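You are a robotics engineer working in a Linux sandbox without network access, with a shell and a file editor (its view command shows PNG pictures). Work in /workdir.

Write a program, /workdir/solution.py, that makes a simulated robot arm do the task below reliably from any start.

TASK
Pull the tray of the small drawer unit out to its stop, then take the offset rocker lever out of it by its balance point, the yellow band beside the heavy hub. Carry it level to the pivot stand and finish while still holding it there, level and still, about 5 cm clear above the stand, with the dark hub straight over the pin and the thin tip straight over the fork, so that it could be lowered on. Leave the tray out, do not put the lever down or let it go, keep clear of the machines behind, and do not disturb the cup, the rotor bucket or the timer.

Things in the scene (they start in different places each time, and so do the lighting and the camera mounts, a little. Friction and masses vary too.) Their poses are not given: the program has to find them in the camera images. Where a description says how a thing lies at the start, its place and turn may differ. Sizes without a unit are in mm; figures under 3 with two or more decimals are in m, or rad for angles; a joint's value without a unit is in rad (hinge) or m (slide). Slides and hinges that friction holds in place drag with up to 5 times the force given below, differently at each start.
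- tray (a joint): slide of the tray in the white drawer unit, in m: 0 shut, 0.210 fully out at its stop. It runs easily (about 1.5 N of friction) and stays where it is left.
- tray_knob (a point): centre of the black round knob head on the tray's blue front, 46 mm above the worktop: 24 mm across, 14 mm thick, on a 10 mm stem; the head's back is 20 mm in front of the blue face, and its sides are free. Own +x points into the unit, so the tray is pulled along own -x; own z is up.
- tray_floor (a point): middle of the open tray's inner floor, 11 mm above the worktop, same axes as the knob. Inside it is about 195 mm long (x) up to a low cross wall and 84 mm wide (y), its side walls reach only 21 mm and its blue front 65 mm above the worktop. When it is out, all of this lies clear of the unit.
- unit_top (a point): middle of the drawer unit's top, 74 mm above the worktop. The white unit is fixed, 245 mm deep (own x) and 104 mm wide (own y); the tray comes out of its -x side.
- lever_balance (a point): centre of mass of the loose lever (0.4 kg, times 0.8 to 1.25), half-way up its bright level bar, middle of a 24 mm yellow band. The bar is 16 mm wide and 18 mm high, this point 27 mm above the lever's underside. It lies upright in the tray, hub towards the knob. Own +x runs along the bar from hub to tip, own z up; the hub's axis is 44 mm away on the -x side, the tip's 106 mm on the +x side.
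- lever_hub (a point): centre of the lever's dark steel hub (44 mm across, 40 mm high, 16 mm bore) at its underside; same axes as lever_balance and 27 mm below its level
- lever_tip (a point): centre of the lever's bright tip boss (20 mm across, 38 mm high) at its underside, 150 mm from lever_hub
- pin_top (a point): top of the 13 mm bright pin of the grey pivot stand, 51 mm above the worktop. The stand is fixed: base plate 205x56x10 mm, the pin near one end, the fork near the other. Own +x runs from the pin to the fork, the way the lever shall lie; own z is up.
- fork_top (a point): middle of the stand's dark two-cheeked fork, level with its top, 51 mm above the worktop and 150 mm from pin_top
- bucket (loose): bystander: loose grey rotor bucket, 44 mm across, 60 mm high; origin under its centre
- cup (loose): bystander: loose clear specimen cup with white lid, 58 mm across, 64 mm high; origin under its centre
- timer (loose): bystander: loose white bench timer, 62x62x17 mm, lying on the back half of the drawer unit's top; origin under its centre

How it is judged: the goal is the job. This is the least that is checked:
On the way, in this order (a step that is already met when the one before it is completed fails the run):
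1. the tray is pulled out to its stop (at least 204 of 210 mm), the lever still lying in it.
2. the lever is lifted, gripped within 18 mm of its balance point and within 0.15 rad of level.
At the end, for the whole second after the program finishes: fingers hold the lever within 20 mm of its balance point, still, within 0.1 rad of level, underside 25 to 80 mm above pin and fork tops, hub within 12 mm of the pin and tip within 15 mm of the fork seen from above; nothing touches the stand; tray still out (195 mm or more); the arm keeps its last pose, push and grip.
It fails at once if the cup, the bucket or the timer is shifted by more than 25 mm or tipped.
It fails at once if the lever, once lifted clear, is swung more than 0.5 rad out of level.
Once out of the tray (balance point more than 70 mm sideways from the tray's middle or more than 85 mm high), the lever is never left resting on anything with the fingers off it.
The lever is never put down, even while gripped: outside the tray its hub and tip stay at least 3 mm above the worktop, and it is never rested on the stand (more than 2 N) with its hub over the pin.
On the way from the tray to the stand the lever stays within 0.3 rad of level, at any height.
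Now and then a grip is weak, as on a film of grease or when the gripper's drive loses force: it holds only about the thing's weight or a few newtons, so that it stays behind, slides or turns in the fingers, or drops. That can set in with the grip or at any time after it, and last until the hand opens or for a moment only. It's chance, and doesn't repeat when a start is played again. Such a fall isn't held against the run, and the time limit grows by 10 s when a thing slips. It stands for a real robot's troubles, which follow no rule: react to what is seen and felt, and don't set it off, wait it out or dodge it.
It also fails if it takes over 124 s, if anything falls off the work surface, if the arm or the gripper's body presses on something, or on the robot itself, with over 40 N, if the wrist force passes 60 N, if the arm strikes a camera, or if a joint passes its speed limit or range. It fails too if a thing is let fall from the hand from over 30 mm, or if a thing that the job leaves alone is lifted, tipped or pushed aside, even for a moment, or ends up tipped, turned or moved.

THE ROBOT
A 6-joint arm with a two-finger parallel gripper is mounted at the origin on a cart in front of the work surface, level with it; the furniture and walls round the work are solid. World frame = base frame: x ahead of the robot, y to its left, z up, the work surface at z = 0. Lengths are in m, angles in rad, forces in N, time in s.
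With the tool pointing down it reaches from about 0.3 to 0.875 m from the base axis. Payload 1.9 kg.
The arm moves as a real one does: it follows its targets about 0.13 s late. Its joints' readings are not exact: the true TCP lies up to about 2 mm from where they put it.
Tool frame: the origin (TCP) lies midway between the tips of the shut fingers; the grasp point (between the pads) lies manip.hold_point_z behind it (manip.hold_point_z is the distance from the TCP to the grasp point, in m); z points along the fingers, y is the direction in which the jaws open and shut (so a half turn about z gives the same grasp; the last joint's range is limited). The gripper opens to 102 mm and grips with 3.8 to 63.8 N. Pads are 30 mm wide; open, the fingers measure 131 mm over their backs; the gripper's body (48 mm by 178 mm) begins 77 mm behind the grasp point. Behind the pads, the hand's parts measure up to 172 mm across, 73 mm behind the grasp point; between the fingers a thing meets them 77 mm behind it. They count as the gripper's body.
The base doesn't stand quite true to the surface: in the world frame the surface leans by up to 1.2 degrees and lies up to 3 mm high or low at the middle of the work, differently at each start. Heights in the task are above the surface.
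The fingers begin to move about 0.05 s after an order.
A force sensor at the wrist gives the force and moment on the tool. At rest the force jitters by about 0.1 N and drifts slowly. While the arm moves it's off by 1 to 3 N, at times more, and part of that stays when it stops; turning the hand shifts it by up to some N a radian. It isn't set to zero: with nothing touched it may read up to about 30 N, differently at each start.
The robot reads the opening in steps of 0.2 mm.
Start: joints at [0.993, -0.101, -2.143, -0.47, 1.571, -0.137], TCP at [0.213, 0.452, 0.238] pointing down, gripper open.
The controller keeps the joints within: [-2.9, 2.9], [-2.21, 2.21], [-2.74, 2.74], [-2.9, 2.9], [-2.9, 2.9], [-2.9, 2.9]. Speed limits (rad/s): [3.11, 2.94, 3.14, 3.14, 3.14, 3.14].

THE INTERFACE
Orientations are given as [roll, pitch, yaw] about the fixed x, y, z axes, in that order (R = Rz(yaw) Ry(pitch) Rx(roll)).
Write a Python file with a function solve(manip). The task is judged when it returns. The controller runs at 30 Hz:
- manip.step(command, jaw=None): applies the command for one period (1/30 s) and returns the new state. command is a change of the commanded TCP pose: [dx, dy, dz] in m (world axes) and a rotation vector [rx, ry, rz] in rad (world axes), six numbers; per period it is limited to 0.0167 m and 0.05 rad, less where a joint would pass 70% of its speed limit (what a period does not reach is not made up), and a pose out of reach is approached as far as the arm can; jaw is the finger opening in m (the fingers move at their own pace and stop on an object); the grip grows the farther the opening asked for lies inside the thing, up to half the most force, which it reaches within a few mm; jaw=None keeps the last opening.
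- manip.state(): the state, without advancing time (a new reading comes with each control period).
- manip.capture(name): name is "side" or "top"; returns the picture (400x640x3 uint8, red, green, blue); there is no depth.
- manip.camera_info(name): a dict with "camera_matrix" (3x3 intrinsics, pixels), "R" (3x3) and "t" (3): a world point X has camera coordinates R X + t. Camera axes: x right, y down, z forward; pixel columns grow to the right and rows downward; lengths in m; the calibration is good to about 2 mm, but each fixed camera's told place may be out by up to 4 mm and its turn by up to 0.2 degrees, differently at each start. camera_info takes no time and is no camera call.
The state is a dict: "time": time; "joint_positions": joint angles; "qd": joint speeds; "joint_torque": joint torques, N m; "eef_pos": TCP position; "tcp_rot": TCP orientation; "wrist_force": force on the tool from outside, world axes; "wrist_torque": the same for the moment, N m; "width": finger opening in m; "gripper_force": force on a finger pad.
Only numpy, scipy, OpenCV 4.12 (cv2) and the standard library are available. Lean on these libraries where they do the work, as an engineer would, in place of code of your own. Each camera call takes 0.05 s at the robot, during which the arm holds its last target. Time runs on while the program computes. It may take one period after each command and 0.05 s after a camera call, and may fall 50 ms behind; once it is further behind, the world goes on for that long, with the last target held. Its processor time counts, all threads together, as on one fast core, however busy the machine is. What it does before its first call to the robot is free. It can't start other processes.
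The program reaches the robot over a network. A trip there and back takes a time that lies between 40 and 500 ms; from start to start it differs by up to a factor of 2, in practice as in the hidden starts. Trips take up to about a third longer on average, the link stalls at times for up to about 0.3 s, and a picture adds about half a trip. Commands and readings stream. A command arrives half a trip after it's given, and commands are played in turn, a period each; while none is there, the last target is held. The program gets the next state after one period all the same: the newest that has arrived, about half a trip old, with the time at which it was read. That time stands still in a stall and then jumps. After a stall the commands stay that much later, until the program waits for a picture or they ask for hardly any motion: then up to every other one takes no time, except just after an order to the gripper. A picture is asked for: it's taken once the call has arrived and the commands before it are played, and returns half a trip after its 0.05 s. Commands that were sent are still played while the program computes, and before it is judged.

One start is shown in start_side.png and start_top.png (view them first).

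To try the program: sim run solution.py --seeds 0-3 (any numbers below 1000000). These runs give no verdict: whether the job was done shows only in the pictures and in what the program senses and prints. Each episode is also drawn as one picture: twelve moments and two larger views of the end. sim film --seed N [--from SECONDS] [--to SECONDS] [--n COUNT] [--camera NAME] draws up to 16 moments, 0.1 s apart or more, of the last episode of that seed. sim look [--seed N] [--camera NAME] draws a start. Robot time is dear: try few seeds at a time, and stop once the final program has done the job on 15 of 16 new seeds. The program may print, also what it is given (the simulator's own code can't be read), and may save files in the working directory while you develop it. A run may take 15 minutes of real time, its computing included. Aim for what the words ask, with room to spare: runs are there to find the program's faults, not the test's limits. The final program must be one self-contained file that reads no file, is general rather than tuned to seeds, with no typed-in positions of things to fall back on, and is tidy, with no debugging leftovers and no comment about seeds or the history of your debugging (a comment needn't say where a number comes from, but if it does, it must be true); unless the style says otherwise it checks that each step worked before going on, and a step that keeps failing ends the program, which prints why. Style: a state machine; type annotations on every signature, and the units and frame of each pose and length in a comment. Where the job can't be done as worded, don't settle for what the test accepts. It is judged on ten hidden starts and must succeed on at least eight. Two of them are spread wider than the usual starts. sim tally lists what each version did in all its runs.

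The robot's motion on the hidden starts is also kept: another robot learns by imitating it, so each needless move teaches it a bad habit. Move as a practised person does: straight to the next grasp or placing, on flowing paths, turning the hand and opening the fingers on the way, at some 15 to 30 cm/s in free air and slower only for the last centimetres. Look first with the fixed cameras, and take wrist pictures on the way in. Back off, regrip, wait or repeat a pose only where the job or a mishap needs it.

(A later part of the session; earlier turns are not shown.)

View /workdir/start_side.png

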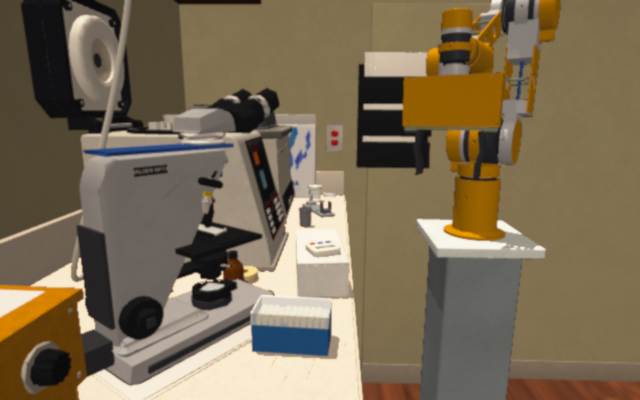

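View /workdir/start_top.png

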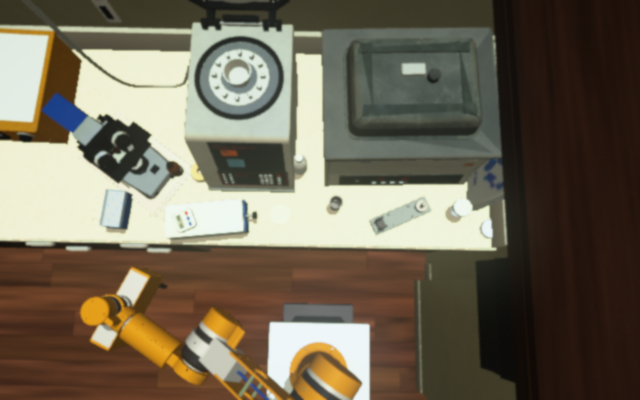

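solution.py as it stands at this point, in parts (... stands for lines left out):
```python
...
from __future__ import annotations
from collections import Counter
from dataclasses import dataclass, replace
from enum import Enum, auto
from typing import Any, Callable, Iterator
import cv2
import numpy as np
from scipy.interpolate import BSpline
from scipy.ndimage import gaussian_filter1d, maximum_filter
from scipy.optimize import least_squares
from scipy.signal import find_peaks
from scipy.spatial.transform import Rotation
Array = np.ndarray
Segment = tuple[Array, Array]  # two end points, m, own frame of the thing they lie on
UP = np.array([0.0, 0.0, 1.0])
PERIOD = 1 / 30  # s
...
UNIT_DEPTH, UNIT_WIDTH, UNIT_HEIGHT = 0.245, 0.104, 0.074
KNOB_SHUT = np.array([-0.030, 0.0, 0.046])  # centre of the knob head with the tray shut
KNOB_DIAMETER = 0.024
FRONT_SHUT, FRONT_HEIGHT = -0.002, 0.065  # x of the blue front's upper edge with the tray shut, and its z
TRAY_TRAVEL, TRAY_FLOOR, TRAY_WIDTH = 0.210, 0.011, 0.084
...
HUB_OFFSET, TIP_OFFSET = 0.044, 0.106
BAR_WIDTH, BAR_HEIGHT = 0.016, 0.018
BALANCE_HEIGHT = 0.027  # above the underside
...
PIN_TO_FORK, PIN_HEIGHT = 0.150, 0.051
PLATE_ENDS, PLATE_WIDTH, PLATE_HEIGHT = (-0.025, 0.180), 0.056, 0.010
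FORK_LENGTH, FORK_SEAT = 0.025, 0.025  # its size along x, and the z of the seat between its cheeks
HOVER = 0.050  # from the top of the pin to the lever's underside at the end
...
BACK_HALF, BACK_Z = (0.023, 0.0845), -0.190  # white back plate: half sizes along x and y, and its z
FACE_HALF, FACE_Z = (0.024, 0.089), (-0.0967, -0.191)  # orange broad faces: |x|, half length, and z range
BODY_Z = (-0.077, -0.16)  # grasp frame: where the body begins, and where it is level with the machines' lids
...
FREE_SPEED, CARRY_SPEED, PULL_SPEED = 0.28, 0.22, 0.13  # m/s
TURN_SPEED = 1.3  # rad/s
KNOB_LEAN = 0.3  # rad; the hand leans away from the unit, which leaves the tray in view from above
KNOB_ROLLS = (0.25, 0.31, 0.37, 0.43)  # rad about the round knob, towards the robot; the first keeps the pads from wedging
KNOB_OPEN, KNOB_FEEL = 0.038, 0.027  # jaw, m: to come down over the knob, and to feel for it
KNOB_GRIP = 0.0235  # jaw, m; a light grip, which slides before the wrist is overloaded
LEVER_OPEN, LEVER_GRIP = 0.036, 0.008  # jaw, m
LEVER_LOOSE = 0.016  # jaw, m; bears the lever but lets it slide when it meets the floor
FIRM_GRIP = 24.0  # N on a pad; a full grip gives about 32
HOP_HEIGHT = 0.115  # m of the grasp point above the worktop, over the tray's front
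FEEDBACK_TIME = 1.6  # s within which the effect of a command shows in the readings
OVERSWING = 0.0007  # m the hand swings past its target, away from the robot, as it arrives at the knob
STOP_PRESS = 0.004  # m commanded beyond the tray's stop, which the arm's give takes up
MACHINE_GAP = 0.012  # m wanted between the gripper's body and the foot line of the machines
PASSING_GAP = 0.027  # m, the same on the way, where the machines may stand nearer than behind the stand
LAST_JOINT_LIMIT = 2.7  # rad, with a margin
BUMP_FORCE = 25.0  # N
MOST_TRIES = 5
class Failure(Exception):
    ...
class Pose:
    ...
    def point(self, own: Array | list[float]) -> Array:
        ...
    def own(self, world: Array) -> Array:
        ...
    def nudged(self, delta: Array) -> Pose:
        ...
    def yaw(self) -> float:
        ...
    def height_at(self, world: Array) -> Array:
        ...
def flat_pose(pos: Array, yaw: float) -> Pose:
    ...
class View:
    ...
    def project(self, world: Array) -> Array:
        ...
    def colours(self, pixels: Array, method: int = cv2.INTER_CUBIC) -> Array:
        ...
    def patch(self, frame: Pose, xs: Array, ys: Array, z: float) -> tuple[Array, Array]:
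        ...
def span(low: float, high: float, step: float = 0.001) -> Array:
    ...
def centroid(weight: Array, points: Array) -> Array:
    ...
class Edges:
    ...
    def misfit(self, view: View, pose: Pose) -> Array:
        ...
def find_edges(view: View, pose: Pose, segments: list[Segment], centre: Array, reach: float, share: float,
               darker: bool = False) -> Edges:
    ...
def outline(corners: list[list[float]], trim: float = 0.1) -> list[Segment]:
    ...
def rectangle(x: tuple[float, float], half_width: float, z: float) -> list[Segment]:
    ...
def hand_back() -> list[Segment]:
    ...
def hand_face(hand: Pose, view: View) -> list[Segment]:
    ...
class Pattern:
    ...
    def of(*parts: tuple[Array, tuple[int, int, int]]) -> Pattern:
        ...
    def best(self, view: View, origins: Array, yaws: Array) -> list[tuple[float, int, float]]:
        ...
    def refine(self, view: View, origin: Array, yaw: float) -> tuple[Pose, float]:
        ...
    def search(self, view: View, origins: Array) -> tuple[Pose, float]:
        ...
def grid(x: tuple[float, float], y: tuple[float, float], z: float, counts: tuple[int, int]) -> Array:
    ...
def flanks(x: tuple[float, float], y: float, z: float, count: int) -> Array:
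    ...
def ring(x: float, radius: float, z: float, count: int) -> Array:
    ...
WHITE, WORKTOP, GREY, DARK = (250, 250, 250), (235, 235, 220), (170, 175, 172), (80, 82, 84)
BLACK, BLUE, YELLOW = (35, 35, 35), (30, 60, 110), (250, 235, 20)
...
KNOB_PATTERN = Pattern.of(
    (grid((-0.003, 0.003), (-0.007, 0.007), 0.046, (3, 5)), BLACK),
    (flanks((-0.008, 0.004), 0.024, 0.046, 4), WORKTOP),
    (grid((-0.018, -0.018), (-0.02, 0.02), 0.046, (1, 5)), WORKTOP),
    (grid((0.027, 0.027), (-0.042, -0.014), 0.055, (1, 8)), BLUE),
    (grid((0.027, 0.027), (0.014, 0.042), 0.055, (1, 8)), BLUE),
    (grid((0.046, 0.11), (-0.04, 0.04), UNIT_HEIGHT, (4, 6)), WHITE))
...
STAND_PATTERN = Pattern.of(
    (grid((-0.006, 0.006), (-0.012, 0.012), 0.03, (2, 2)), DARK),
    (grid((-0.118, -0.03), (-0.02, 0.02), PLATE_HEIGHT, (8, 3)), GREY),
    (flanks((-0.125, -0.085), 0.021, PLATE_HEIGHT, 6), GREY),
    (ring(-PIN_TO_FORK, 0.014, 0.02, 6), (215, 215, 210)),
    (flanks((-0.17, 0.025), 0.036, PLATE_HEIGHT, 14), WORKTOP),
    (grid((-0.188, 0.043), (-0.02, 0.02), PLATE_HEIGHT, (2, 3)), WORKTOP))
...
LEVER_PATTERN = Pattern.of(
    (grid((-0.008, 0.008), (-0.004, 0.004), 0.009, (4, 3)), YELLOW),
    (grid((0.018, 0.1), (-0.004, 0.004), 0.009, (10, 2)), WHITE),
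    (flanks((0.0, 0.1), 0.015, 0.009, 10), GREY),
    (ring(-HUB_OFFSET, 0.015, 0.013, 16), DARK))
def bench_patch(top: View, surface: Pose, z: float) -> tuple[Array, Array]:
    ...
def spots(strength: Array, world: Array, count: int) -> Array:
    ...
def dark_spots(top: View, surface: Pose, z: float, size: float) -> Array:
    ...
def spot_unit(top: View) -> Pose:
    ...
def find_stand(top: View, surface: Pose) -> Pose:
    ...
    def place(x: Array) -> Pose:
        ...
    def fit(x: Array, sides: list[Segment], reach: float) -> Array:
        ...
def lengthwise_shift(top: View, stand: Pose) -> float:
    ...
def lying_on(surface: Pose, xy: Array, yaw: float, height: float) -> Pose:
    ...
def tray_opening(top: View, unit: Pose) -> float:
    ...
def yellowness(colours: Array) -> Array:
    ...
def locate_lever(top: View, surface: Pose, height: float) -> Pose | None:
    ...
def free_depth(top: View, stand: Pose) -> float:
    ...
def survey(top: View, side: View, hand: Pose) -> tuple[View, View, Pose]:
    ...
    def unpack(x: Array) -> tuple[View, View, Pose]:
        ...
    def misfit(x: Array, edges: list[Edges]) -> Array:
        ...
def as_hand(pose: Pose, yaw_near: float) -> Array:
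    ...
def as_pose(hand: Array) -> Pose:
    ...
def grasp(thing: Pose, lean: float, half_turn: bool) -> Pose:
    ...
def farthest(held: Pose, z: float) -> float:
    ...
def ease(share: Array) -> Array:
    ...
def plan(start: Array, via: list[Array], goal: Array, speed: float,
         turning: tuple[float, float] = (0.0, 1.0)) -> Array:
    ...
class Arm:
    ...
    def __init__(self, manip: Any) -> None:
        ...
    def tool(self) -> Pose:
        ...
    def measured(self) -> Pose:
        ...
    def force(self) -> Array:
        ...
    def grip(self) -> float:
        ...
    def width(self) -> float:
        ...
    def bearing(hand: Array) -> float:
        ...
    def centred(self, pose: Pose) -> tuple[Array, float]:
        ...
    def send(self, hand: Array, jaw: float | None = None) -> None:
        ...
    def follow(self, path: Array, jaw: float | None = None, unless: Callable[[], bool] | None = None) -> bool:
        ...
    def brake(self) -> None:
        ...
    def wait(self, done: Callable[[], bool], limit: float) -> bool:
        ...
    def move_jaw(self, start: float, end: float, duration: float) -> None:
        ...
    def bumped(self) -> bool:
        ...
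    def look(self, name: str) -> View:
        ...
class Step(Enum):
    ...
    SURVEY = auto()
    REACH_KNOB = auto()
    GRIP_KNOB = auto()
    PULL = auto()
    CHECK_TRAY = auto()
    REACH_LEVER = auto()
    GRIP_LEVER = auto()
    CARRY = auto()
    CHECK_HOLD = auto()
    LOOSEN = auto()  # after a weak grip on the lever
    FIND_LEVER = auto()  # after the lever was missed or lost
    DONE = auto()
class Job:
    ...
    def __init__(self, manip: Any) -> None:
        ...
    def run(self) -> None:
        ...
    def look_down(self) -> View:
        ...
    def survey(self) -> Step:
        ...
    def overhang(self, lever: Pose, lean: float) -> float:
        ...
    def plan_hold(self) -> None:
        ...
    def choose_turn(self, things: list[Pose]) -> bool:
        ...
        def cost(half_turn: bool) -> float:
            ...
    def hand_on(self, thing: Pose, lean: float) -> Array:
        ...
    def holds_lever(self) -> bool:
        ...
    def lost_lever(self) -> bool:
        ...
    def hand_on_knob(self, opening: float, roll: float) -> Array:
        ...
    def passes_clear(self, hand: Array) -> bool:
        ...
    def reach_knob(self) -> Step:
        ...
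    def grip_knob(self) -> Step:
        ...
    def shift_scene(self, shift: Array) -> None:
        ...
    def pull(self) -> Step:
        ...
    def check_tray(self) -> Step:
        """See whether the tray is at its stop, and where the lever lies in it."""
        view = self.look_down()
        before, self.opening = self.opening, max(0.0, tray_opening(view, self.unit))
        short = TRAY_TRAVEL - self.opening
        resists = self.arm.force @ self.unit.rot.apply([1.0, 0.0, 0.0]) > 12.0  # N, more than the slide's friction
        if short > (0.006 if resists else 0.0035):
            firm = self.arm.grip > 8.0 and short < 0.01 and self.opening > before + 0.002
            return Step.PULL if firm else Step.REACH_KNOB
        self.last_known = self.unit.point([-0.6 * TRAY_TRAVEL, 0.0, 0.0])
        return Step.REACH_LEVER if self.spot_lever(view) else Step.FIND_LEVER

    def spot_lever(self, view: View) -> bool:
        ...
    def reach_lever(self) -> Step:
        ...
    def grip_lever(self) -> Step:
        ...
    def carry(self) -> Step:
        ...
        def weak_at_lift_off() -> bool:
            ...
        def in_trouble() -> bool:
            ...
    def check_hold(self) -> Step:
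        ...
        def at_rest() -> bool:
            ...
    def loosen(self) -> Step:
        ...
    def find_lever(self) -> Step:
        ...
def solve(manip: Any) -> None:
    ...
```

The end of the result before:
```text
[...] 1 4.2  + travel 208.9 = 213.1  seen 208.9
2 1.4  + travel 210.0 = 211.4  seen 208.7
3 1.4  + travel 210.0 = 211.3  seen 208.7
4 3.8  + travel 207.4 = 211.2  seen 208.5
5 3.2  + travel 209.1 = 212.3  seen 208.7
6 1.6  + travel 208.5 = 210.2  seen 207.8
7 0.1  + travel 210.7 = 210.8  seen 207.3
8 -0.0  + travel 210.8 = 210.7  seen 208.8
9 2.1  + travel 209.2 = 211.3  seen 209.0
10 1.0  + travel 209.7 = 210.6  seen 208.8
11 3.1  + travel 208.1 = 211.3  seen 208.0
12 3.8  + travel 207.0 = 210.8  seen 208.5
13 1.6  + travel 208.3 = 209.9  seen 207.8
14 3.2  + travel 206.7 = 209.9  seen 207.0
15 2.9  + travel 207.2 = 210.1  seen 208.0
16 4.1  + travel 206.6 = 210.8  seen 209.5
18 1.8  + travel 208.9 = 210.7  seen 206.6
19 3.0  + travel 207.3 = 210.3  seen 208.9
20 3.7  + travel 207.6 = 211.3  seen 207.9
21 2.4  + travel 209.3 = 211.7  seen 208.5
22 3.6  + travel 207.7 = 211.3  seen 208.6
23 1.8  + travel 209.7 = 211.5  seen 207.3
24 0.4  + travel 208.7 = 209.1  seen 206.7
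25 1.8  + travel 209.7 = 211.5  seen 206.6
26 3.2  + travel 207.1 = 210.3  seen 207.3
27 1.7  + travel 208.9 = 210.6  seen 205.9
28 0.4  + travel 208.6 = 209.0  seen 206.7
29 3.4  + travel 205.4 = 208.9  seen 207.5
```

```bash
cd /workdir; sed -i 's/> 12.0  # N, more than/> 10.5  # N, more than/; s/short > (0.006 if resists else 0.0035):/short > (0.007 if resists else 0.004):  # m; the picture reads about 2 mm short/' solution.py; cat solution.py | sed -n 1,420p
```

```bash
cd /workdir; sed -n '421,$p' solution.py
```

```text
"""Pull the tray out, take the rocker lever by its balance point and hold it over the pivot stand.

Units are m, rad, N and s. "World" is the robot's base frame; other frames are named where they are used.
"""
from __future__ import annotations

from collections import Counter
from dataclasses import dataclass, replace
from enum import Enum, auto
from typing import Any, Callable, Iterator

import cv2
import numpy as np
from scipy.interpolate import BSpline
from scipy.ndimage import gaussian_filter1d, maximum_filter
from scipy.optimize import least_squares
from scipy.signal import find_peaks
from scipy.spatial.transform import Rotation

Array = np.ndarray
Segment = tuple[Array, Array]  # two end points, m, own frame of the thing they lie on

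UP = np.array([0.0, 0.0, 1.0])
PERIOD = 1 / 30  # s

# Drawer unit, m. Unit frame: origin on the worktop under the middle of the top's front edge, +x into the unit.
UNIT_DEPTH, UNIT_WIDTH, UNIT_HEIGHT = 0.245, 0.104, 0.074
KNOB_SHUT = np.array([-0.030, 0.0, 0.046])  # centre of the knob head with the tray shut
KNOB_DIAMETER = 0.024
FRONT_SHUT, FRONT_HEIGHT = -0.002, 0.065  # x of the blue front's upper edge with the tray shut, and its z
TRAY_TRAVEL, TRAY_FLOOR, TRAY_WIDTH = 0.210, 0.011, 0.084

# Lever, m. Lever frame: origin at the balance point, +x from hub to tip, z up.
HUB_OFFSET, TIP_OFFSET = 0.044, 0.106
BAR_WIDTH, BAR_HEIGHT = 0.016, 0.018
BALANCE_HEIGHT = 0.027  # above the underside

# Pivot stand, m. Stand frame: origin on the worktop under the pin, +x to the fork, z up.
PIN_TO_FORK, PIN_HEIGHT = 0.150, 0.051
PLATE_ENDS, PLATE_WIDTH, PLATE_HEIGHT = (-0.025, 0.180), 0.056, 0.010
FORK_LENGTH, FORK_SEAT = 0.025, 0.025  # its size along x, and the z of the seat between its cheeks
HOVER = 0.050  # from the top of the pin to the lever's underside at the end

# The gripper's body as the cameras see it, m, tool frame.
BACK_HALF, BACK_Z = (0.023, 0.0845), -0.190  # white back plate: half sizes along x and y, and its z
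FACE_HALF, FACE_Z = (0.024, 0.089), (-0.0967, -0.191)  # orange broad faces: |x|, half length, and z range
BODY_Z = (-0.077, -0.16)  # grasp frame: where the body begins, and where it is level with the machines' lids

# How the job is done.
FREE_SPEED, CARRY_SPEED, PULL_SPEED = 0.28, 0.22, 0.13  # m/s
TURN_SPEED = 1.3  # rad/s
KNOB_LEAN = 0.3  # rad; the hand leans away from the unit, which leaves the tray in view from above
KNOB_ROLLS = (0.25, 0.31, 0.37, 0.43)  # rad about the round knob, towards the robot; the first keeps the pads from wedging
KNOB_OPEN, KNOB_FEEL = 0.038, 0.027  # jaw, m: to come down over the knob, and to feel for it
KNOB_GRIP = 0.0235  # jaw, m; a light grip, which slides before the wrist is overloaded
LEVER_OPEN, LEVER_GRIP = 0.036, 0.008  # jaw, m
LEVER_LOOSE = 0.016  # jaw, m; bears the lever but lets it slide when it meets the floor
FIRM_GRIP = 24.0  # N on a pad; a full grip gives about 32
HOP_HEIGHT = 0.115  # m of the grasp point above the worktop, over the tray's front
FEEDBACK_TIME = 1.6  # s within which the effect of a command shows in the readings
OVERSWING = 0.0007  # m the hand swings past its target, away from the robot, as it arrives at the knob
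STOP_PRESS = 0.004  # m commanded beyond the tray's stop, which the arm's give takes up
MACHINE_GAP = 0.012  # m wanted between the gripper's body and the foot line of the machines
PASSING_GAP = 0.027  # m, the same on the way, where the machines may stand nearer than behind the stand
LAST_JOINT_LIMIT = 2.7  # rad, with a margin
BUMP_FORCE = 25.0  # N
MOST_TRIES = 5


class Failure(Exception):
    """A step cannot be completed; the message says why."""


@dataclass(frozen=True)
class Pose:
    """A frame in the world: position in m, and orientation."""

    pos: Array
    rot: Rotation

    def point(self, own: Array | list[float]) -> Array:
        """Own-frame points (m) in the world frame (m)."""
        return self.pos + self.rot.apply(own)

    def own(self, world: Array) -> Array:
        """World points (m) in the own frame (m)."""
        return self.rot.apply(world - self.pos, inverse=True)

    def nudged(self, delta: Array) -> Pose:
        """Shifted by delta[:3] (m) and turned in place by delta[3:] (rad), in world axes."""
        return Pose(self.pos + delta[:3], Rotation.from_rotvec(delta[3:]) * self.rot)

    @property
    def yaw(self) -> float:
        """Heading of the own x axis, rad, world frame."""
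        x, y, _ = self.rot.apply([1.0, 0.0, 0.0])
        return float(np.arctan2(y, x))

    def height_at(self, world: Array) -> Array:
        """World z (m) of the own plane z = 0 over the world point (m)."""
        normal = self.rot.apply(UP)
        return self.pos[2] - (world[..., :2] - self.pos[:2]) @ normal[:2] / normal[2]


def flat_pose(pos: Array, yaw: float) -> Pose:
    """A level frame at pos (m, world) heading yaw (rad)."""
    return Pose(np.asarray(pos, float), Rotation.from_euler("z", yaw))


@dataclass(frozen=True)
class View:
    """A picture (float RGB) with the camera's intrinsics (pixels) and its pose in the world."""

    image: Array
    matrix: Array
    camera: Pose

    def project(self, world: Array) -> Array:
        """Pixels (column, row) of world points (m) of shape (..., 3)."""
        rays = (world - self.camera.pos) @ self.camera.rot.as_matrix() @ self.matrix.T
        return rays[..., :2] / rays[..., 2:]

    def colours(self, pixels: Array, method: int = cv2.INTER_CUBIC) -> Array:
        """Interpolated colours at pixels of shape (n, m, 2)."""
        return cv2.remap(self.image, pixels.astype(np.float32), None, method,
                         borderMode=cv2.BORDER_REPLICATE)

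    def patch(self, frame: Pose, xs: Array, ys: Array, z: float) -> tuple[Array, Array]:
        """The plane z of frame sampled at xs, ys (all m, own): colours and own points."""
        own = np.stack(np.broadcast_arrays(xs[:, None], ys[None, :], z), axis=-1)
        return self.colours(self.project(own @ frame.rot.as_matrix().T + frame.pos)), own


def span(low: float, high: float, step: float = 0.001) -> Array:
    """Evenly spaced lengths (m) from low to high inclusive."""
    return np.linspace(low, high, int(round((high - low) / step)) + 1)


def centroid(weight: Array, points: Array) -> Array:
    """Weighted mean of a grid of points (m)."""
    return np.tensordot(weight, points, 2) / max(float(weight.sum()), 1e-9)


@dataclass(frozen=True)
class Edges:
    """Measured outline: own-frame points (m), the pixels they were found at, and the normals there."""

    own: Array
    pixels: Array
    normals: Array

    def misfit(self, view: View, pose: Pose) -> Array:
        """Distances (pixels) between the outline as measured and as it would be at pose."""
        return np.sum((view.project(pose.point(self.own)) - self.pixels) * self.normals, axis=1)


def find_edges(view: View, pose: Pose, segments: list[Segment], centre: Array, reach: float, share: float,
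               darker: bool = False) -> Edges:
    """Find the outline of a plain face within reach (pixels) of where pose puts its segments.

    Each segment is searched in four pieces, from the inside outwards, for the first colour step
    that has at least the given share of the strength of the strongest. With darker, only steps
    down in brightness count.
    """
    inside = view.project(pose.point(centre))
    across = np.arange(-reach, reach + 0.01, 0.2)
    found = []
    for start, end in segments:
        own = np.linspace(start, end, 32)
        line = view.project(pose.point(own))
        normal = (line[-1] - line[0])[::-1] * [1.0, -1.0]
        normal *= np.sign(normal @ (line[0] - inside)) / np.linalg.norm(normal)
        profiles = view.colours(line[:, None] + across[:, None] * normal).reshape(4, 8, -1, 3).mean(axis=1)
        slopes = gaussian_filter1d(profiles, 2.5, axis=1, order=1, mode="nearest") / 0.2
        steps = np.linalg.norm(np.minimum(slopes, 0) if darker else slopes, axis=2)
        for step, point in zip(steps, own.reshape(4, 8, 3).mean(axis=1)):
            peaks, _ = find_peaks(step, height=max(2.5, share * step.max()), prominence=1.0)
            if len(peaks):
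                found.append(np.r_[point, view.project(pose.point(point)) + across[peaks[0]] * normal, normal])
    rows = np.reshape(found, (-1, 7))
    return Edges(rows[:, :3], rows[:, 3:5], rows[:, 5:])


def outline(corners: list[list[float]], trim: float = 0.1) -> list[Segment]:
    """The sides of a polygon (m), each shortened at both ends by the share trim."""
    points = np.array(corners)
    return [(a + trim * (b - a), b - trim * (b - a)) for a, b in zip(points, np.roll(points, -1, axis=0))]


def rectangle(x: tuple[float, float], half_width: float, z: float) -> list[Segment]:
    """Outline of a level rectangle (m): first the side at x[0], third the side at x[1]."""
    return outline([[x[0], -half_width, z], [x[0], half_width, z], [x[1], half_width, z], [x[1], -half_width, z]])


def hand_back() -> list[Segment]:
    """Outline of the two ends of the gripper's back plate, which stick out beside the wrist (tool frame)."""
    x, y = BACK_HALF
    ends = [(np.array([-0.7 * x, s * y, BACK_Z]), np.array([0.7 * x, s * y, BACK_Z])) for s in (-1, 1)]
    sides = [(np.array([r * x, s * 0.74 * y, BACK_Z]), np.array([r * x, s * 0.93 * y, BACK_Z]))
             for r in (-1, 1) for s in (-1, 1)]
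    return ends + sides


def hand_face(hand: Pose, view: View) -> list[Segment]:
    """Outline of the gripper's broad face that is turned to the camera (tool frame).

    A side that borders on a visible end face of the same colour is left out.
    """
    camera = hand.own(view.camera.pos)
    x, y = np.sign(camera[0]) * FACE_HALF[0], FACE_HALF[1]
    sides = outline([[x, -y, FACE_Z[0]], [x, y, FACE_Z[0]], [x, y, FACE_Z[1]], [x, -y, FACE_Z[1]]])
    return [sides[0], sides[2]] + [sides[1]] * int(camera[1] < y) + [sides[3]] * int(camera[1] > -y)


@dataclass(frozen=True)
class Pattern:
    """How a thing looks from above: probe points (m, own frame) and their typical RGB colours."""

    points: Array
    colours: Array

    @staticmethod
    def of(*parts: tuple[Array, tuple[int, int, int]]) -> Pattern:
        """Join (points, colour) parts."""
        return Pattern(np.vstack([points for points, _ in parts]),
                       np.vstack([np.tile(colour, (len(points), 1)) for points, colour in parts]).astype(np.float32))

    def best(self, view: View, origins: Array, yaws: Array) -> list[tuple[float, int, float]]:
        """(Correlation, index, yaw) for each of origins (m, world) at its best of yaws (rad), best first."""
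        turned = self.points @ Rotation.from_euler("z", yaws[:, None]).as_matrix().transpose(0, 2, 1)
        pixels = view.project(origins[:, None, None] + turned).reshape(-1, len(self.points), 2)
        seen = view.colours(pixels, cv2.INTER_LINEAR).reshape(len(pixels), -1)
        scores = cv2.matchTemplate(seen, self.colours.reshape(1, -1), cv2.TM_CCOEFF_NORMED).reshape(len(origins), -1)
        return sorted(((float(row.max()), k, float(yaws[row.argmax()])) for k, row in enumerate(scores)), reverse=True)

    def refine(self, view: View, origin: Array, yaw: float) -> tuple[Pose, float]:
        """The level pose near origin (m, world) and yaw (rad) that correlates best, and the correlation."""
        score = 0.0
        for step in (0.005, 0.002, 0.0007):
            origins = origin + grid((-2 * step, 2 * step), (-2 * step, 2 * step), 0.0, (5, 5))
            score, k, yaw = self.best(view, origins, yaw + 10 * step * np.arange(-2, 3))[0]
            origin = origins[k]
        return flat_pose(origin, yaw), score

    def search(self, view: View, origins: Array) -> tuple[Pose, float]:
        """The best pose near any of origins (m, world) at any heading, and its correlation."""
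        leads = self.best(view, origins, np.linspace(-np.pi, np.pi, 60, endpoint=False))[:5]
        return max((self.refine(view, origins[k], yaw) for _, k, yaw in leads), key=lambda found: found[1])


def grid(x: tuple[float, float], y: tuple[float, float], z: float, counts: tuple[int, int]) -> Array:
    """Points (m) that fill a level rectangle."""
    return np.array([[a, b, z] for a in np.linspace(*x, counts[0]) for b in np.linspace(*y, counts[1])])


def flanks(x: tuple[float, float], y: float, z: float, count: int) -> Array:
    """Points (m) on two lines at +y and -y."""
    return grid(x, (-y, y), z, (count, 2))


def ring(x: float, radius: float, z: float, count: int) -> Array:
    """Points (m) on a level circle about (x, 0)."""
    angles = np.linspace(0, 2 * np.pi, count, endpoint=False)
    return np.column_stack([x + radius * np.cos(angles), radius * np.sin(angles), np.full(count, z)])


WHITE, WORKTOP, GREY, DARK = (250, 250, 250), (235, 235, 220), (170, 175, 172), (80, 82, 84)
BLACK, BLUE, YELLOW = (35, 35, 35), (30, 60, 110), (250, 235, 20)

# Origin on the worktop under the knob head.
KNOB_PATTERN = Pattern.of(
    (grid((-0.003, 0.003), (-0.007, 0.007), 0.046, (3, 5)), BLACK),
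    (flanks((-0.008, 0.004), 0.024, 0.046, 4), WORKTOP),
    (grid((-0.018, -0.018), (-0.02, 0.02), 0.046, (1, 5)), WORKTOP),
    (grid((0.027, 0.027), (-0.042, -0.014), 0.055, (1, 8)), BLUE),
    (grid((0.027, 0.027), (0.014, 0.042), 0.055, (1, 8)), BLUE),
    (grid((0.046, 0.11), (-0.04, 0.04), UNIT_HEIGHT, (4, 6)), WHITE))

# Origin on the worktop under the fork.
STAND_PATTERN = Pattern.of(
    (grid((-0.006, 0.006), (-0.012, 0.012), 0.03, (2, 2)), DARK),
    (grid((-0.118, -0.03), (-0.02, 0.02), PLATE_HEIGHT, (8, 3)), GREY),
    (flanks((-0.125, -0.085), 0.021, PLATE_HEIGHT, 6), GREY),
    (ring(-PIN_TO_FORK, 0.014, 0.02, 6), (215, 215, 210)),
    (flanks((-0.17, 0.025), 0.036, PLATE_HEIGHT, 14), WORKTOP),
    (grid((-0.188, 0.043), (-0.02, 0.02), PLATE_HEIGHT, (2, 3)), WORKTOP))

# Origin at the balance point.
LEVER_PATTERN = Pattern.of(
    (grid((-0.008, 0.008), (-0.004, 0.004), 0.009, (4, 3)), YELLOW),
    (grid((0.018, 0.1), (-0.004, 0.004), 0.009, (10, 2)), WHITE),
    (flanks((0.0, 0.1), 0.015, 0.009, 10), GREY),
    (ring(-HUB_OFFSET, 0.015, 0.013, 16), DARK))


def bench_patch(top: View, surface: Pose, z: float) -> tuple[Array, Array]:
    """Colours at z (m) above surface over the area in reach, and the points (m, world) of surface under them."""
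    xs, ys = span(0.30, 0.75, 0.003), span(-0.72, 0.72, 0.003)
    world = np.stack(np.broadcast_arrays(xs[:, None], ys[None, :], 0.0), axis=-1)
    world[..., 2] = surface.height_at(world)
    return top.colours(top.project(world + z * UP)), world


def spots(strength: Array, world: Array, count: int) -> Array:
    """Points (m) of the strongest local maxima of a map."""
    peaks = strength == maximum_filter(strength, 5)
    return world[peaks][np.argsort(-strength[peaks])[:count]]


def dark_spots(top: View, surface: Pose, z: float, size: float) -> Array:
    """Points (m, world) of surface under dark things about size (m) across, z (m) above it, in bright surroundings."""
    colours, world = bench_patch(top, surface, z)
    level = cv2.GaussianBlur(colours.max(axis=2), (0, 0), size / 0.012)
    disc = cv2.getStructuringElement(cv2.MORPH_ELLIPSE, (2 * int(size / 0.003) + 1,) * 2)
    return spots(cv2.morphologyEx(level, cv2.MORPH_BLACKHAT, disc), world, 40)


def spot_unit(top: View) -> Pose:
    """Rough unit frame, from the knob, the blue front and the white top behind it."""
    floor = flat_pose(np.zeros(3), 0.0)
    knob, score = KNOB_PATTERN.search(top, dark_spots(top, floor, KNOB_SHUT[2], KNOB_DIAMETER))
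    if score < 0.7:
        raise Failure("the drawer unit's knob and blue front are not in view")
    return replace(knob, pos=knob.point([-KNOB_SHUT[0] + 0.002, 0.0, 0.0]))


def find_stand(top: View, surface: Pose) -> Pose:
    """Stand frame: origin on the worktop under the pin, +x to the fork, z normal to surface."""
    fork, score = STAND_PATTERN.search(top, dark_spots(top, surface, 0.03, 0.04))
    if score < 0.7:
        raise Failure("the pivot stand is not in view")
    plate = rectangle(PLATE_ENDS, PLATE_WIDTH / 2, PLATE_HEIGHT)

    def place(x: Array) -> Pose:
        return lying_on(surface, x[:2], x[2], 0.0)

    def fit(x: Array, sides: list[Segment], reach: float) -> Array:
        edges = find_edges(top, place(x), sides, np.mean(plate, axis=(0, 1)), reach, 0.6)
        return least_squares(lambda p: np.r_[edges.misfit(top, place(p)), 30 * (p - x)], x,
                             loss="soft_l1", f_scale=0.3, x_scale="jac").x

    x = fit(np.r_[fork.point([-PIN_TO_FORK, 0.0, 0.0])[:2], fork.yaw], plate[1::2], 4.0)
    x[:2] = place(x).point([lengthwise_shift(top, place(x)), 0.0, 0.0])[:2]
    return place(fit(x, plate, 1.4))


def lengthwise_shift(top: View, stand: Pose) -> float:
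    """Shift (m) along the stand's x that best matches the ends of its plate and of its fork together."""
    shifts = span(-0.018, 0.018, 0.0005)
    score = np.zeros(len(shifts))
    for x, z, rising in ((PLATE_ENDS[0], PLATE_HEIGHT, -1), (PLATE_ENDS[1], PLATE_HEIGHT, 1),
                         (PIN_TO_FORK - FORK_LENGTH / 2, FORK_SEAT, -1), (PIN_TO_FORK + FORK_LENGTH / 2, FORK_SEAT, 1)):
        colours, _ = top.patch(stand, x + shifts, span(-0.02, 0.02, 0.004), z)
        slope = gaussian_filter1d(colours.mean(axis=2), 2.0, axis=0, order=1, mode="nearest")
        score += np.sqrt(np.clip(rising * slope, 0, None)).mean(axis=1)
    return float(shifts[score.argmax()])


def lying_on(surface: Pose, xy: Array, yaw: float, height: float) -> Pose:
    """A frame height (m) above surface and parallel to it, at xy (m, world), heading yaw (rad, world)."""
    return Pose(np.r_[xy[:2], surface.height_at(xy) + height], surface.rot * Rotation.from_euler("z", yaw - surface.yaw))


def tray_opening(top: View, unit: Pose) -> float:
    """How far the tray is out (m), from the upper edge of its blue front."""
    colours, own = top.patch(unit, span(-TRAY_TRAVEL - 0.02, 0.008, 0.0005), span(-0.04, 0.04, 0.004), FRONT_HEIGHT)
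    blue = np.median(colours[..., 2] - colours[..., 0], axis=1)
    if blue.max() < 25:
        raise Failure("the tray's blue front is not in view")
    weight = np.clip(blue - 0.6 * blue.max(), 0, None)
    return float(FRONT_SHUT - weight @ own[:, 0, 0] / weight.sum())


def yellowness(colours: Array) -> Array:
    """How far both red and green exceed blue."""
    return colours[..., :2].min(axis=-1) - colours[..., 2]


def locate_lever(top: View, surface: Pose, height: float) -> Pose | None:
    """Lever frame of a lever that lies with its balance point height (m) above surface, if one is in view."""
    colours, world = bench_patch(top, surface, height + BAR_HEIGHT / 2)
    small = cv2.morphologyEx(cv2.blur(yellowness(colours), (3, 3)), cv2.MORPH_TOPHAT, np.ones((13, 13)))
    lever, score = LEVER_PATTERN.search(top, spots(small, world, 16) + height * UP)
    colours, own = top.patch(lever, span(-0.022, 0.022), span(-0.018, 0.018), 0.4 * BAR_HEIGHT)
    yellow = yellowness(colours)
    rim = np.r_[yellow[0], yellow[-1], yellow[:, 0], yellow[:, -1]]
    if score < 0.7 or np.percentile(rim, 90) > 0.4 * yellow.max():  # yellow beyond the band's size is the robot
        return None
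    band = centroid(np.clip(yellow - 0.4 * yellow.max(), 0, None), own)
    return lying_on(surface, lever.point(band), lever.yaw, height)


def free_depth(top: View, stand: Pose) -> float:
    """World x (m) at which the worktop meets the dark foot of the machine behind the lever's place."""
    origin = flat_pose(stand.point([HUB_OFFSET, 0.0, 0.0]), 0.0)
    depths = span(0.045, 0.22)
    colours, _ = top.patch(origin, depths, span(-0.06, 0.06, 0.005), 0.0)
    level = np.median(colours.max(axis=2), axis=1)
    if level.min() > 0.5 * level.max():  # nothing dark within the hand's reach
        return float(origin.pos[0] + depths[-1])
    dark = int(np.argmax(level < level.min() + 0.2 * np.ptp(level)))
    before = level[max(0, dark - 20):dark + 1]
    return float(origin.pos[0] + depths[dark - int(np.argmax(before[::-1] > 0.75 * before.max()))])


def survey(top: View, side: View, hand: Pose) -> tuple[View, View, Pose]:
    """Both views with their cameras corrected, and the unit frame, which also gives the worktop's plane.

    The hand (tool frame), whose pose the robot knows, and the unit's top are fitted in both pictures at once.
    """
    rough = spot_unit(top)
    front, left, back, right = rectangle((0.0, UNIT_DEPTH), UNIT_WIDTH / 2, UNIT_HEIGHT)
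    lid = np.array([UNIT_DEPTH / 2, 0.0, UNIT_HEIGHT])
    # Spreads (m, rad) of the shift and turn of the top camera, the side camera and the unit.
    spread = np.array([0.0015] * 12 + [0.004, 0.004, 0.005, 0.01, 0.01, 0.03])

    def unpack(x: Array) -> tuple[View, View, Pose]:
        delta = x * spread
        return (replace(top, camera=top.camera.nudged(delta[:6])),
                replace(side, camera=side.camera.nudged(delta[6:12])), rough.nudged(delta[12:]))
```

```text

    def misfit(x: Array, edges: list[Edges]) -> Array:
        above, beside, unit = unpack(x)
        pairs = ((above, hand), (beside, hand), (above, unit), (beside, unit), (beside, unit))
        level = unit.height_at(np.array([unit.pos[0], 0.0])) / 0.0025  # near z = 0 ahead of the robot
        return np.concatenate([x, [level]] + [np.arcsinh(e.misfit(*pair) / 0.45) for e, pair in zip(edges, pairs)])

    x = np.zeros(len(spread))
    for reach in (4.5, 4.0, 2.5):
        above, beside, unit = unpack(x)
        blue = replace(above, image=above.image * np.float32([0, 0, 1]))
        edges = [find_edges(blue, hand, hand_back(), BACK_Z * UP, reach, 0.5, darker=True),
                 find_edges(beside, hand, hand_face(hand, side), np.mean(FACE_Z) * UP, reach, 0.25),
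                 find_edges(above, unit, [front, left, back, right], lid, reach, 0.05)]
        if x.any():  # the side view needs a first fit to start from
            edges += [find_edges(beside, unit, [front, left, right], lid, reach, 0.05),
                      find_edges(beside, unit, [back], lid, reach + 1.5, 0.5, darker=True)]
        x = least_squares(misfit, x, args=(edges,), max_nfev=10, ftol=1e-3).x
    return unpack(x)


# ---------------------------------------------------------------------------------------------- motion
# A "hand" is [x, y, z, roll, pitch, yaw]: the grasp point (m, world) and the tool's orientation (rad, world).


def as_hand(pose: Pose, yaw_near: float) -> Array:
    """The hand for a grasp frame, with its roll near pi and its yaw within half a turn of yaw_near (rad)."""
    roll, pitch, yaw = pose.rot.as_euler("xyz")
    return np.r_[pose.pos, roll % (2 * np.pi), pitch, yaw_near + (yaw - yaw_near + np.pi) % (2 * np.pi) - np.pi]


def as_pose(hand: Array) -> Pose:
    """The grasp frame of a hand."""
    return Pose(hand[:3].copy(), Rotation.from_euler("xyz", hand[3:]))


def grasp(thing: Pose, lean: float, half_turn: bool) -> Pose:
    """Grasp frame at a thing's origin, from above, jaws along its y, the wrist leaning lean (rad) to its +x."""
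    turn = Rotation.from_euler("y", lean) * Rotation.from_euler("xz", [np.pi, np.pi * half_turn])
    return Pose(thing.pos, thing.rot * turn)


def farthest(held: Pose, z: float) -> float:
    """Largest world x (m) of the gripper body's cross-section at z (m) of the grasp frame."""
    x, y = FACE_HALF
    return float(held.point(grid((-x, x), (-y, y), z, (2, 2)))[:, 0].max())


def ease(share: Array) -> Array:
    """Smooth rise from 0 to 1 as share goes from 0 to 1."""
    share = np.clip(share, 0.0, 1.0)
    return share * share * (3 - 2 * share)


def plan(start: Array, via: list[Array], goal: Array, speed: float,
         turning: tuple[float, float] = (0.0, 1.0)) -> Array:
    """One hand per period on a flowing path that rounds the corners via (m, world) at up to speed (m/s).

    The hand turns between the two shares of the path's length given by turning.
    """
    corners = np.array([start[:3], *via, goal[:3]])
    degree = min(2, len(corners) - 1)
    knots = np.r_[np.zeros(degree), np.linspace(0, 1, len(corners) - degree + 1), np.ones(degree)]
    curve = BSpline(knots, corners, degree)(np.linspace(0, 1, 300))
    along = np.r_[0.0, np.cumsum(np.linalg.norm(np.diff(curve, axis=0), axis=1) + 1e-9)]
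    turn_time = 1.5 * np.linalg.norm(goal[3:] - start[3:]) / TURN_SPEED / (turning[1] - turning[0])
    cruise = max(along[-1] / speed, turn_time, 0.05)
    speed_up, slow_down = np.minimum([0.45, 0.75], 0.25 + cruise)  # s
    duration = cruise + (speed_up + slow_down) / 2
    times = np.arange(0.5 * PERIOD, duration, PERIOD)
    share = np.cumsum(ease(times / speed_up) * ease((duration - times) / slow_down))
    share /= share[-1]
    places = np.column_stack([np.interp(share * along[-1], along, axis) for axis in curve.T])
    turned = ease((share - turning[0]) / (turning[1] - turning[0]))
    return np.hstack([places, start[3:] + turned[:, None] * (goal[3:] - start[3:])])


class Arm:
    """The robot, with the hand last commanded and the newest readings."""

    def __init__(self, manip: Any) -> None:
        self.manip = manip
        self.state = manip.state()
        self.hand = as_hand(self.measured(), self.state["tcp_rot"][2])
        self.velocity = np.zeros(6)  # change of the hand in the last period
        self.force_zero = np.array(self.state["wrist_force"])  # N, world
        self.yaw_zero = self.hand[5] + self.state["joint_positions"][5] - self.bearing(self.hand)  # rad

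    def tool(self) -> Pose:
        """The measured tool frame."""
        return Pose(np.array(self.state["eef_pos"]), Rotation.from_euler("xyz", self.state["tcp_rot"]))

    def measured(self) -> Pose:
        """The measured grasp frame."""
        tool = self.tool()
        return replace(tool, pos=tool.point(-self.manip.hold_point_z * UP))

    @property
    def force(self) -> Array:
        """Outside force on the tool, N, world."""
        return self.state["wrist_force"] - self.force_zero

    @property
    def grip(self) -> float:
        """Force on a pad, N."""
        return float(self.state["gripper_force"])

    @property
    def width(self) -> float:
        """Opening of the fingers, m."""
        return float(self.state["width"])

    @staticmethod
    def bearing(hand: Array) -> float:
        """Direction (rad, world) from the base to the wrist."""
        x, y, _ = as_pose(hand).point(-0.3 * UP)
        return float(np.arctan2(y, x))

    def centred(self, pose: Pose) -> tuple[Array, float]:
        """The hand for a grasp frame that has the last joint nearest its middle, and that joint's angle (rad)."""
        middle = self.yaw_zero + self.bearing(as_hand(pose, 0.0))
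        hand = as_hand(pose, middle)
        return hand, float(middle - hand[5])

    def send(self, hand: Array, jaw: float | None = None) -> None:
        """Command a hand and a jaw opening (m) for one period."""
        old, new = as_pose(self.hand), as_pose(hand)
        tip = self.manip.hold_point_z * UP
        self.state = self.manip.step(np.r_[new.point(tip) - old.point(tip), (new.rot * old.rot.inv()).as_rotvec()], jaw)
        self.velocity, self.hand = hand - self.hand, hand.copy()

    def follow(self, path: Array, jaw: float | None = None, unless: Callable[[], bool] | None = None) -> bool:
        """Play a path. Brake and return False as soon as unless() holds."""
        for hand in path:
            self.send(hand, jaw)
            if unless is not None and unless():
                self.brake()
                return False
        return True

    def brake(self) -> None:
        """Come to a halt within a few periods."""
        for step in np.outer([0.75, 0.5, 0.25, 0.0], self.velocity):
            self.send(self.hand + step)

    def wait(self, done: Callable[[], bool], limit: float) -> bool:
        """Hold still until done() holds, for at most limit (s)."""
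        for _ in range(round(limit / PERIOD)):
            if done():
                return True
            self.send(self.hand)
        return done()

    def move_jaw(self, start: float, end: float, duration: float) -> None:
        """Take the jaw from start to end (m) in duration (s)."""
        for jaw in np.linspace(start, end, round(duration / PERIOD) + 1)[1:]:
            self.send(self.hand, jaw)

    def bumped(self) -> bool:
        """Whether the hand has run into something."""
        return bool(np.linalg.norm(self.force) > BUMP_FORCE)

    def look(self, name: str) -> View:
        """A picture from the named camera, placed as it is told."""
        image, info = self.manip.capture(name), self.manip.camera_info(name)
        self.state = self.manip.state()
        turn = np.transpose(info["R"])
        return View(image.astype(np.float32), np.array(info["camera_matrix"]),
                    Pose(-turn @ info["t"], Rotation.from_matrix(turn)))


# ------------------------------------------------------------------------------------------------- job


class Step(Enum):
    """States of the job."""

    SURVEY = auto()
    REACH_KNOB = auto()
    GRIP_KNOB = auto()
    PULL = auto()
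    CHECK_TRAY = auto()
    REACH_LEVER = auto()
    GRIP_LEVER = auto()
    CARRY = auto()
    CHECK_HOLD = auto()
    LOOSEN = auto()  # after a weak grip on the lever
    FIND_LEVER = auto()  # after the lever was missed or lost
    DONE = auto()


class Job:
    """The state machine. Each state's method does its step, checks it and returns the next state."""

    top: View  # corrected cameras
    side: View
    unit: Pose  # unit frame; its plane z = 0 is the worktop
    stand: Pose  # stand frame
    lever: Pose  # lever frame, as last seen lying
    goal: Pose  # lever frame at the end
    lean: float  # rad, of the hand on the lever, towards the tip
    half_turn: bool  # which of the two equal grasps is used
    machine_x: float  # m, world; the foot line of the machine behind the stand
    opening: float  # m the tray is out
    on_lever: Array  # the hand that took the lever
    last_known: Array  # where the lever was last seen or felt, m, world

    def __init__(self, manip: Any) -> None:
        self.arm = Arm(manip)

    def run(self) -> None:
        """Go through the states until the job is done or a step keeps failing."""
        step, visits = Step.SURVEY, Counter()
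        while step is not Step.DONE:
            visits[step] += 1
            if visits[step] > MOST_TRIES:
                raise Failure(f"{step.name} did not work in {MOST_TRIES} tries")
            step = getattr(self, step.name.lower())()

    def look_down(self) -> View:
        """A new picture from the corrected top camera, once the arm has caught up with its commands."""
        self.arm.follow(np.tile(self.arm.hand, (4, 1)))
        return replace(self.top, image=self.arm.look("top").image)

    def survey(self) -> Step:
        """Find the unit and the stand, and settle how the lever will be held."""
        top, side = self.arm.look("top"), self.arm.look("side")
        self.top, self.side, self.unit = survey(top, side, self.arm.tool())
        self.opening = max(0.0, tray_opening(self.top, self.unit))
        self.stand = find_stand(self.top, self.unit)
        self.machine_x = free_depth(self.top, self.stand)
        self.plan_hold()
        return Step.REACH_KNOB

    def overhang(self, lever: Pose, lean: float) -> float:
        """How far (m) the gripper's body comes too near the machines when it holds the lever so.

        The gap is wanted at the back of the body, which is level with a lid that juts out.
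        """
        held = grasp(lever, lean, False)
        needed = max(farthest(held, BODY_Z[0]) + 0.003, farthest(held, BODY_Z[1]) + MACHINE_GAP)
        return max(0.0, needed - self.machine_x)

    def plan_hold(self) -> None:
        """Choose the lever's last pose and the hand's lean on it so that the hand stays clear of the machines."""
        goal = replace(self.stand, pos=self.stand.point([HUB_OFFSET, 0.0, PIN_HEIGHT + HOVER + BALANCE_HEIGHT]))
        self.lean = min(np.linspace(-0.1, 0.4, 11), key=lambda lean: self.overhang(goal, lean) + 0.008 * abs(lean))
        # What leaning cannot gain comes from holding the lever a little nearer (m) and rolling it a little (rad).
        # Part of the gap is given up before the last of that is used.
        share = np.interp(self.overhang(goal, self.lean), [0.0, 0.012, 0.017, 0.025], [0.0, 0.8, 0.8, 1.3])
        self.goal = goal.nudged(share * np.array([-0.006, 0.0, 0.0, 0.0, -0.055, 0.0]))
        self.half_turn = self.choose_turn([self.unit, self.goal])

    def choose_turn(self, things: list[Pose]) -> bool:
        """The grasp that takes least turning among those that keep the last joint in range at all things."""
        def cost(half_turn: bool) -> float:
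            hands, joints = zip(*(self.arm.centred(grasp(thing, self.lean, half_turn)) for thing in things))
            turning = np.abs(np.diff([self.arm.hand[5]] + [hand[5] for hand in hands])).sum()
            return float(turning + 1000 * max(0.0, np.abs(joints).max() - LAST_JOINT_LIMIT))

        return min((False, True), key=cost)

    def hand_on(self, thing: Pose, lean: float) -> Array:
        """The hand that grasps a thing at its origin."""
        return self.arm.centred(grasp(thing, lean, self.half_turn))[0]

    def holds_lever(self) -> bool:
        """Whether the pads press on the sides of the bar."""
        return abs(self.arm.width - BAR_WIDTH) < 0.001 and self.arm.grip > 1.0

    def lost_lever(self) -> bool:
        """Whether the fingers have closed on nothing."""
        return self.arm.width < BAR_WIDTH - 0.002

    def hand_on_knob(self, opening: float, roll: float) -> Array:
        """The hand on the knob with the tray opening (m) out, rolled by roll (rad) towards the robot."""
        near = np.sign(self.unit.own(np.zeros(3))[1])  # the robot's side of the unit
        knob = Pose(self.unit.point(KNOB_SHUT + [-opening, near * OVERSWING, 0.0]),
                    self.unit.rot * Rotation.from_euler("x", -near * roll))
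        return self.hand_on(knob, -KNOB_LEAN)

    def passes_clear(self, hand: Array) -> bool:
        """Whether the gripper's body keeps its passing distance from the machines."""
        return max(farthest(as_pose(hand), z) for z in BODY_Z) < self.machine_x - PASSING_GAP

    def reach_knob(self) -> Step:
        """Bring the open fingers round the knob: from above, or along the slide if the hand is already down."""
        arm = self.arm
        roll = next((r for r in KNOB_ROLLS if self.passes_clear(self.hand_on_knob(TRAY_TRAVEL, r))), KNOB_ROLLS[-1])
        hand = self.hand_on_knob(self.opening, roll)
        via = [as_pose(hand).point(-0.1 * UP) + 0.02 * UP, as_pose(hand).point(-0.04 * UP)]
        if arm.hand[2] < via[1][2]:
            via = []
            arm.move_jaw(KNOB_OPEN, KNOB_OPEN, 0.2)
        if not arm.follow(plan(arm.hand, via, hand, FREE_SPEED, (0.0, 0.85)), KNOB_OPEN, unless=arm.bumped):
            raise Failure("the hand ran into something on the way to the knob")
        return Step.GRIP_KNOB

    def grip_knob(self) -> Step:
        """Pinch the knob's head. The arm is stiff and the tray cannot yield sideways, so centre by feel first."""
        arm = self.arm
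        arm.force_zero = np.array(arm.state["wrist_force"])
        arm.move_jaw(KNOB_OPEN, KNOB_FEEL, 0.4)
        arm.wait(lambda: arm.width > KNOB_FEEL + 0.002, FEEDBACK_TIME)
        arm.wait(lambda: arm.width < KNOB_FEEL + 0.0003 or arm.bumped(), FEEDBACK_TIME)
        across = as_pose(arm.hand).rot.apply([0.0, 1.0, 0.0])
        if arm.grip > 2.0:  # one finger touches, so the hand is off centre by half the spare opening
            off_centre = np.sign(arm.force @ across) * (arm.width - KNOB_DIAMETER) / 2
            shift = (arm.measured().pos - arm.hand[:3]) @ across + off_centre
            arm.follow(np.linspace(arm.hand, arm.hand + np.r_[shift * across, 0.0, 0.0, 0.0], 5))
        arm.move_jaw(KNOB_FEEL, KNOB_GRIP, 0.15)
        if not arm.wait(lambda: arm.grip > 3.0 and arm.width < KNOB_DIAMETER, FEEDBACK_TIME):
            return Step.CHECK_TRAY
        knob = self.unit.point(KNOB_SHUT - [self.opening, 0.0, 0.0])
        self.shift_scene((arm.measured().pos - knob) @ across * across)
        return Step.PULL

    def shift_scene(self, shift: Array) -> None:
        """Move all that was seen by shift (m, world), the error of sight that touch has shown."""
        delta = np.r_[shift, 0.0, 0.0, 0.0]
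        self.top = replace(self.top, camera=self.top.camera.nudged(delta))
        self.unit, self.stand, self.goal = (pose.nudged(delta) for pose in (self.unit, self.stand, self.goal))

    def pull(self) -> Step:
        """Draw the tray against its stop, letting the slide guide the hand sideways and in height."""
        arm = self.arm
        start, out = arm.hand, self.unit.rot.apply([-1.0, 0.0, 0.0])
        end = np.r_[start[:3] + (TRAY_TRAVEL - self.opening + STOP_PRESS) * out, start[3:]]
        origin = arm.measured().pos
        give = np.zeros(3)  # m, world
        for hand in plan(start, [], end, PULL_SPEED):
            # The readings are late, so carry the drift seen so far on to where the command is now.
            moved = arm.measured().pos - origin
            seen, ahead = moved @ out, (hand[:3] - start[:3]) @ out
            drift = (moved - seen * out) * (1 + (ahead - seen) * seen / (seen ** 2 + 0.03 ** 2))
            off = origin - start[:3] + drift
            off = np.clip(off - (off @ out) * out, -0.008, 0.008)
            give += np.clip(0.3 * (off - give), -0.0005, 0.0005)
            arm.send(hand + np.r_[give, 0.0, 0.0, 0.0])
            if arm.grip < 0.5:
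                arm.brake()
                break
        return Step.CHECK_TRAY

    def check_tray(self) -> Step:
        """See whether the tray is at its stop, and where the lever lies in it."""
        view = self.look_down()
        before, self.opening = self.opening, max(0.0, tray_opening(view, self.unit))
        short = TRAY_TRAVEL - self.opening
        resists = self.arm.force @ self.unit.rot.apply([1.0, 0.0, 0.0]) > 10.5  # N, more than the slide's friction
        if short > (0.007 if resists else 0.004):  # m; the picture reads about 2 mm short
            firm = self.arm.grip > 8.0 and short < 0.01 and self.opening > before + 0.002
            return Step.PULL if firm else Step.REACH_KNOB
        self.last_known = self.unit.point([-0.6 * TRAY_TRAVEL, 0.0, 0.0])
        return Step.REACH_LEVER if self.spot_lever(view) else Step.FIND_LEVER

    def spot_lever(self, view: View) -> bool:
        """Find the lever, lying in the tray or on the worktop."""
        lever = locate_lever(view, self.unit, TRAY_FLOOR + BALANCE_HEIGHT)
        if lever is not None:
            x, y, _ = self.unit.own(lever.pos)
            if not (-self.opening < x < 0.0 and abs(y) < TRAY_WIDTH / 2):
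                lever = locate_lever(view, self.unit, BALANCE_HEIGHT)
        if lever is None:
            return False
        self.lever, self.last_known = lever, lever.pos
        return True

    def reach_lever(self) -> Step:
        """Arch over to the lever and come straight down round its yellow band; turn late if the machines are near."""
        arm = self.arm
        arm.move_jaw(LEVER_OPEN, LEVER_OPEN, 0.1)
        self.half_turn = self.choose_turn([self.lever, self.goal])
        hand = self.hand_on(self.lever, self.lean)
        level = max(arm.hand[2], self.unit.height_at(hand) + HOP_HEIGHT)
        turning = (0.15, 0.8) if self.passes_clear(np.r_[arm.hand[:3], hand[3:]]) else (0.5, 0.92)
        arm.follow(plan(arm.hand, [np.r_[arm.hand[:2], level], np.r_[hand[:2], level]], hand, FREE_SPEED, turning))
        self.on_lever = hand
        return Step.GRIP_LEVER

    def grip_lever(self) -> Step:
        """Close on the bar and feel that the grip is firm."""
        arm = self.arm
        arm.move_jaw(LEVER_OPEN, LEVER_GRIP, 0.3)
        arm.wait(lambda: arm.grip < 1.0, FEEDBACK_TIME)  # readings of an earlier grip may still be arriving
        if arm.wait(lambda: self.holds_lever() and arm.grip > FIRM_GRIP, FEEDBACK_TIME):
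            return Step.CARRY
        if arm.grip > FIRM_GRIP and abs(arm.width - BAR_HEIGHT) < 0.0006:
            arm.move_jaw(LEVER_OPEN, LEVER_OPEN, 0.3)
            raise Failure("the lever has fallen on its side and cannot be carried level")
        return Step.LOOSEN if self.holds_lever() else Step.FIND_LEVER

    def carry(self) -> Step:
        """Lift the lever straight out and carry it level to its place over the stand."""
        arm = self.arm
        start, hand = arm.hand, self.hand_on(self.goal, self.lean)
        level = hand[2] + 0.01
        # Rise straight, or a little sideways if the machines are near, and close in on them last.
        safe_x = self.machine_x - FACE_HALF[1] - PASSING_GAP
        sideways = self.lever.rot.apply([0.0, 1.0, 0.0])[:2]
        above = start[:2] - np.clip(start[0] - safe_x, 0.0, 0.03) * sideways * np.sign(sideways[0])
        way = hand[:2] - above
        onward = above + way * min(0.5, 0.12 / np.linalg.norm(way))
        onward[0] = min(onward[0], safe_x)
        via = [np.r_[start[:2], start[2] + 0.03], np.r_[above, level], np.r_[onward, level]]

        def weak_at_lift_off() -> bool:
            return arm.grip < FIRM_GRIP and arm.hand[2] < start[2] + 0.012

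        def in_trouble() -> bool:
            self.last_known = arm.measured().pos
            return self.lost_lever() or weak_at_lift_off()

        if arm.follow(plan(start, via, hand, CARRY_SPEED, (0.25, 0.9)), unless=in_trouble):
            return Step.CHECK_HOLD
        return Step.FIND_LEVER if self.lost_lever() else Step.LOOSEN

    def check_hold(self) -> Step:
        """Feel that the hand has come to rest in its place with the lever still in it."""
        arm = self.arm

        def at_rest() -> bool:
            return bool(np.linalg.norm(arm.measured().pos - arm.hand[:3]) < 0.001 and np.abs(arm.state["qd"]).max() < 0.01)

        arrived = arm.wait(lambda: at_rest() or self.lost_lever(), 3.0)
        self.last_known = arm.measured().pos
        if self.lost_lever():
            return Step.FIND_LEVER
        if not (arrived and self.holds_lever()):
            raise Failure("the lever did not come to rest in the fingers over the stand")
        return Step.DONE

    def loosen(self) -> Step:
        """Let the barely lifted lever down where it lay, and open the fingers for a new grip."""
        arm = self.arm
        if arm.hand[2] > self.on_lever[2] + 0.001:
            arm.follow(plan(arm.hand, [], self.on_lever, CARRY_SPEED), LEVER_LOOSE)
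        arm.move_jaw(LEVER_OPEN, LEVER_OPEN, 0.3)
        return Step.GRIP_LEVER

    def find_lever(self) -> Step:
        """Take the arm out of the top camera's way and look for the lever."""
        arm = self.arm
        arm.move_jaw(LEVER_OPEN, LEVER_OPEN, 0.1)
        y = self.last_known[1]
        aside = min(arm.hand[1], y - 0.16) if y > -0.12 else max(arm.hand[1], y + 0.26)
        hand = np.r_[min(arm.hand[0], self.unit.pos[0]), aside, max(arm.hand[2], self.goal.pos[2]), arm.hand[3:]]
        arm.follow(plan(arm.hand, [np.r_[arm.hand[:2], hand[2]]], hand, FREE_SPEED))
        view = self.look_down()
        if not self.spot_lever(view):
            raise Failure("the lever is nowhere to be seen")
        if self.overhang(self.lever, self.lean) > MACHINE_GAP:
            raise Failure("the lever lies too near the machines to be picked up")
        return Step.REACH_LEVER


def solve(manip: Any) -> None:
    """Do the job, or say why it was given up."""
    try:
        Job(manip).run()
    except Failure as failure:
        print(f"Stopped: {failure}")
```

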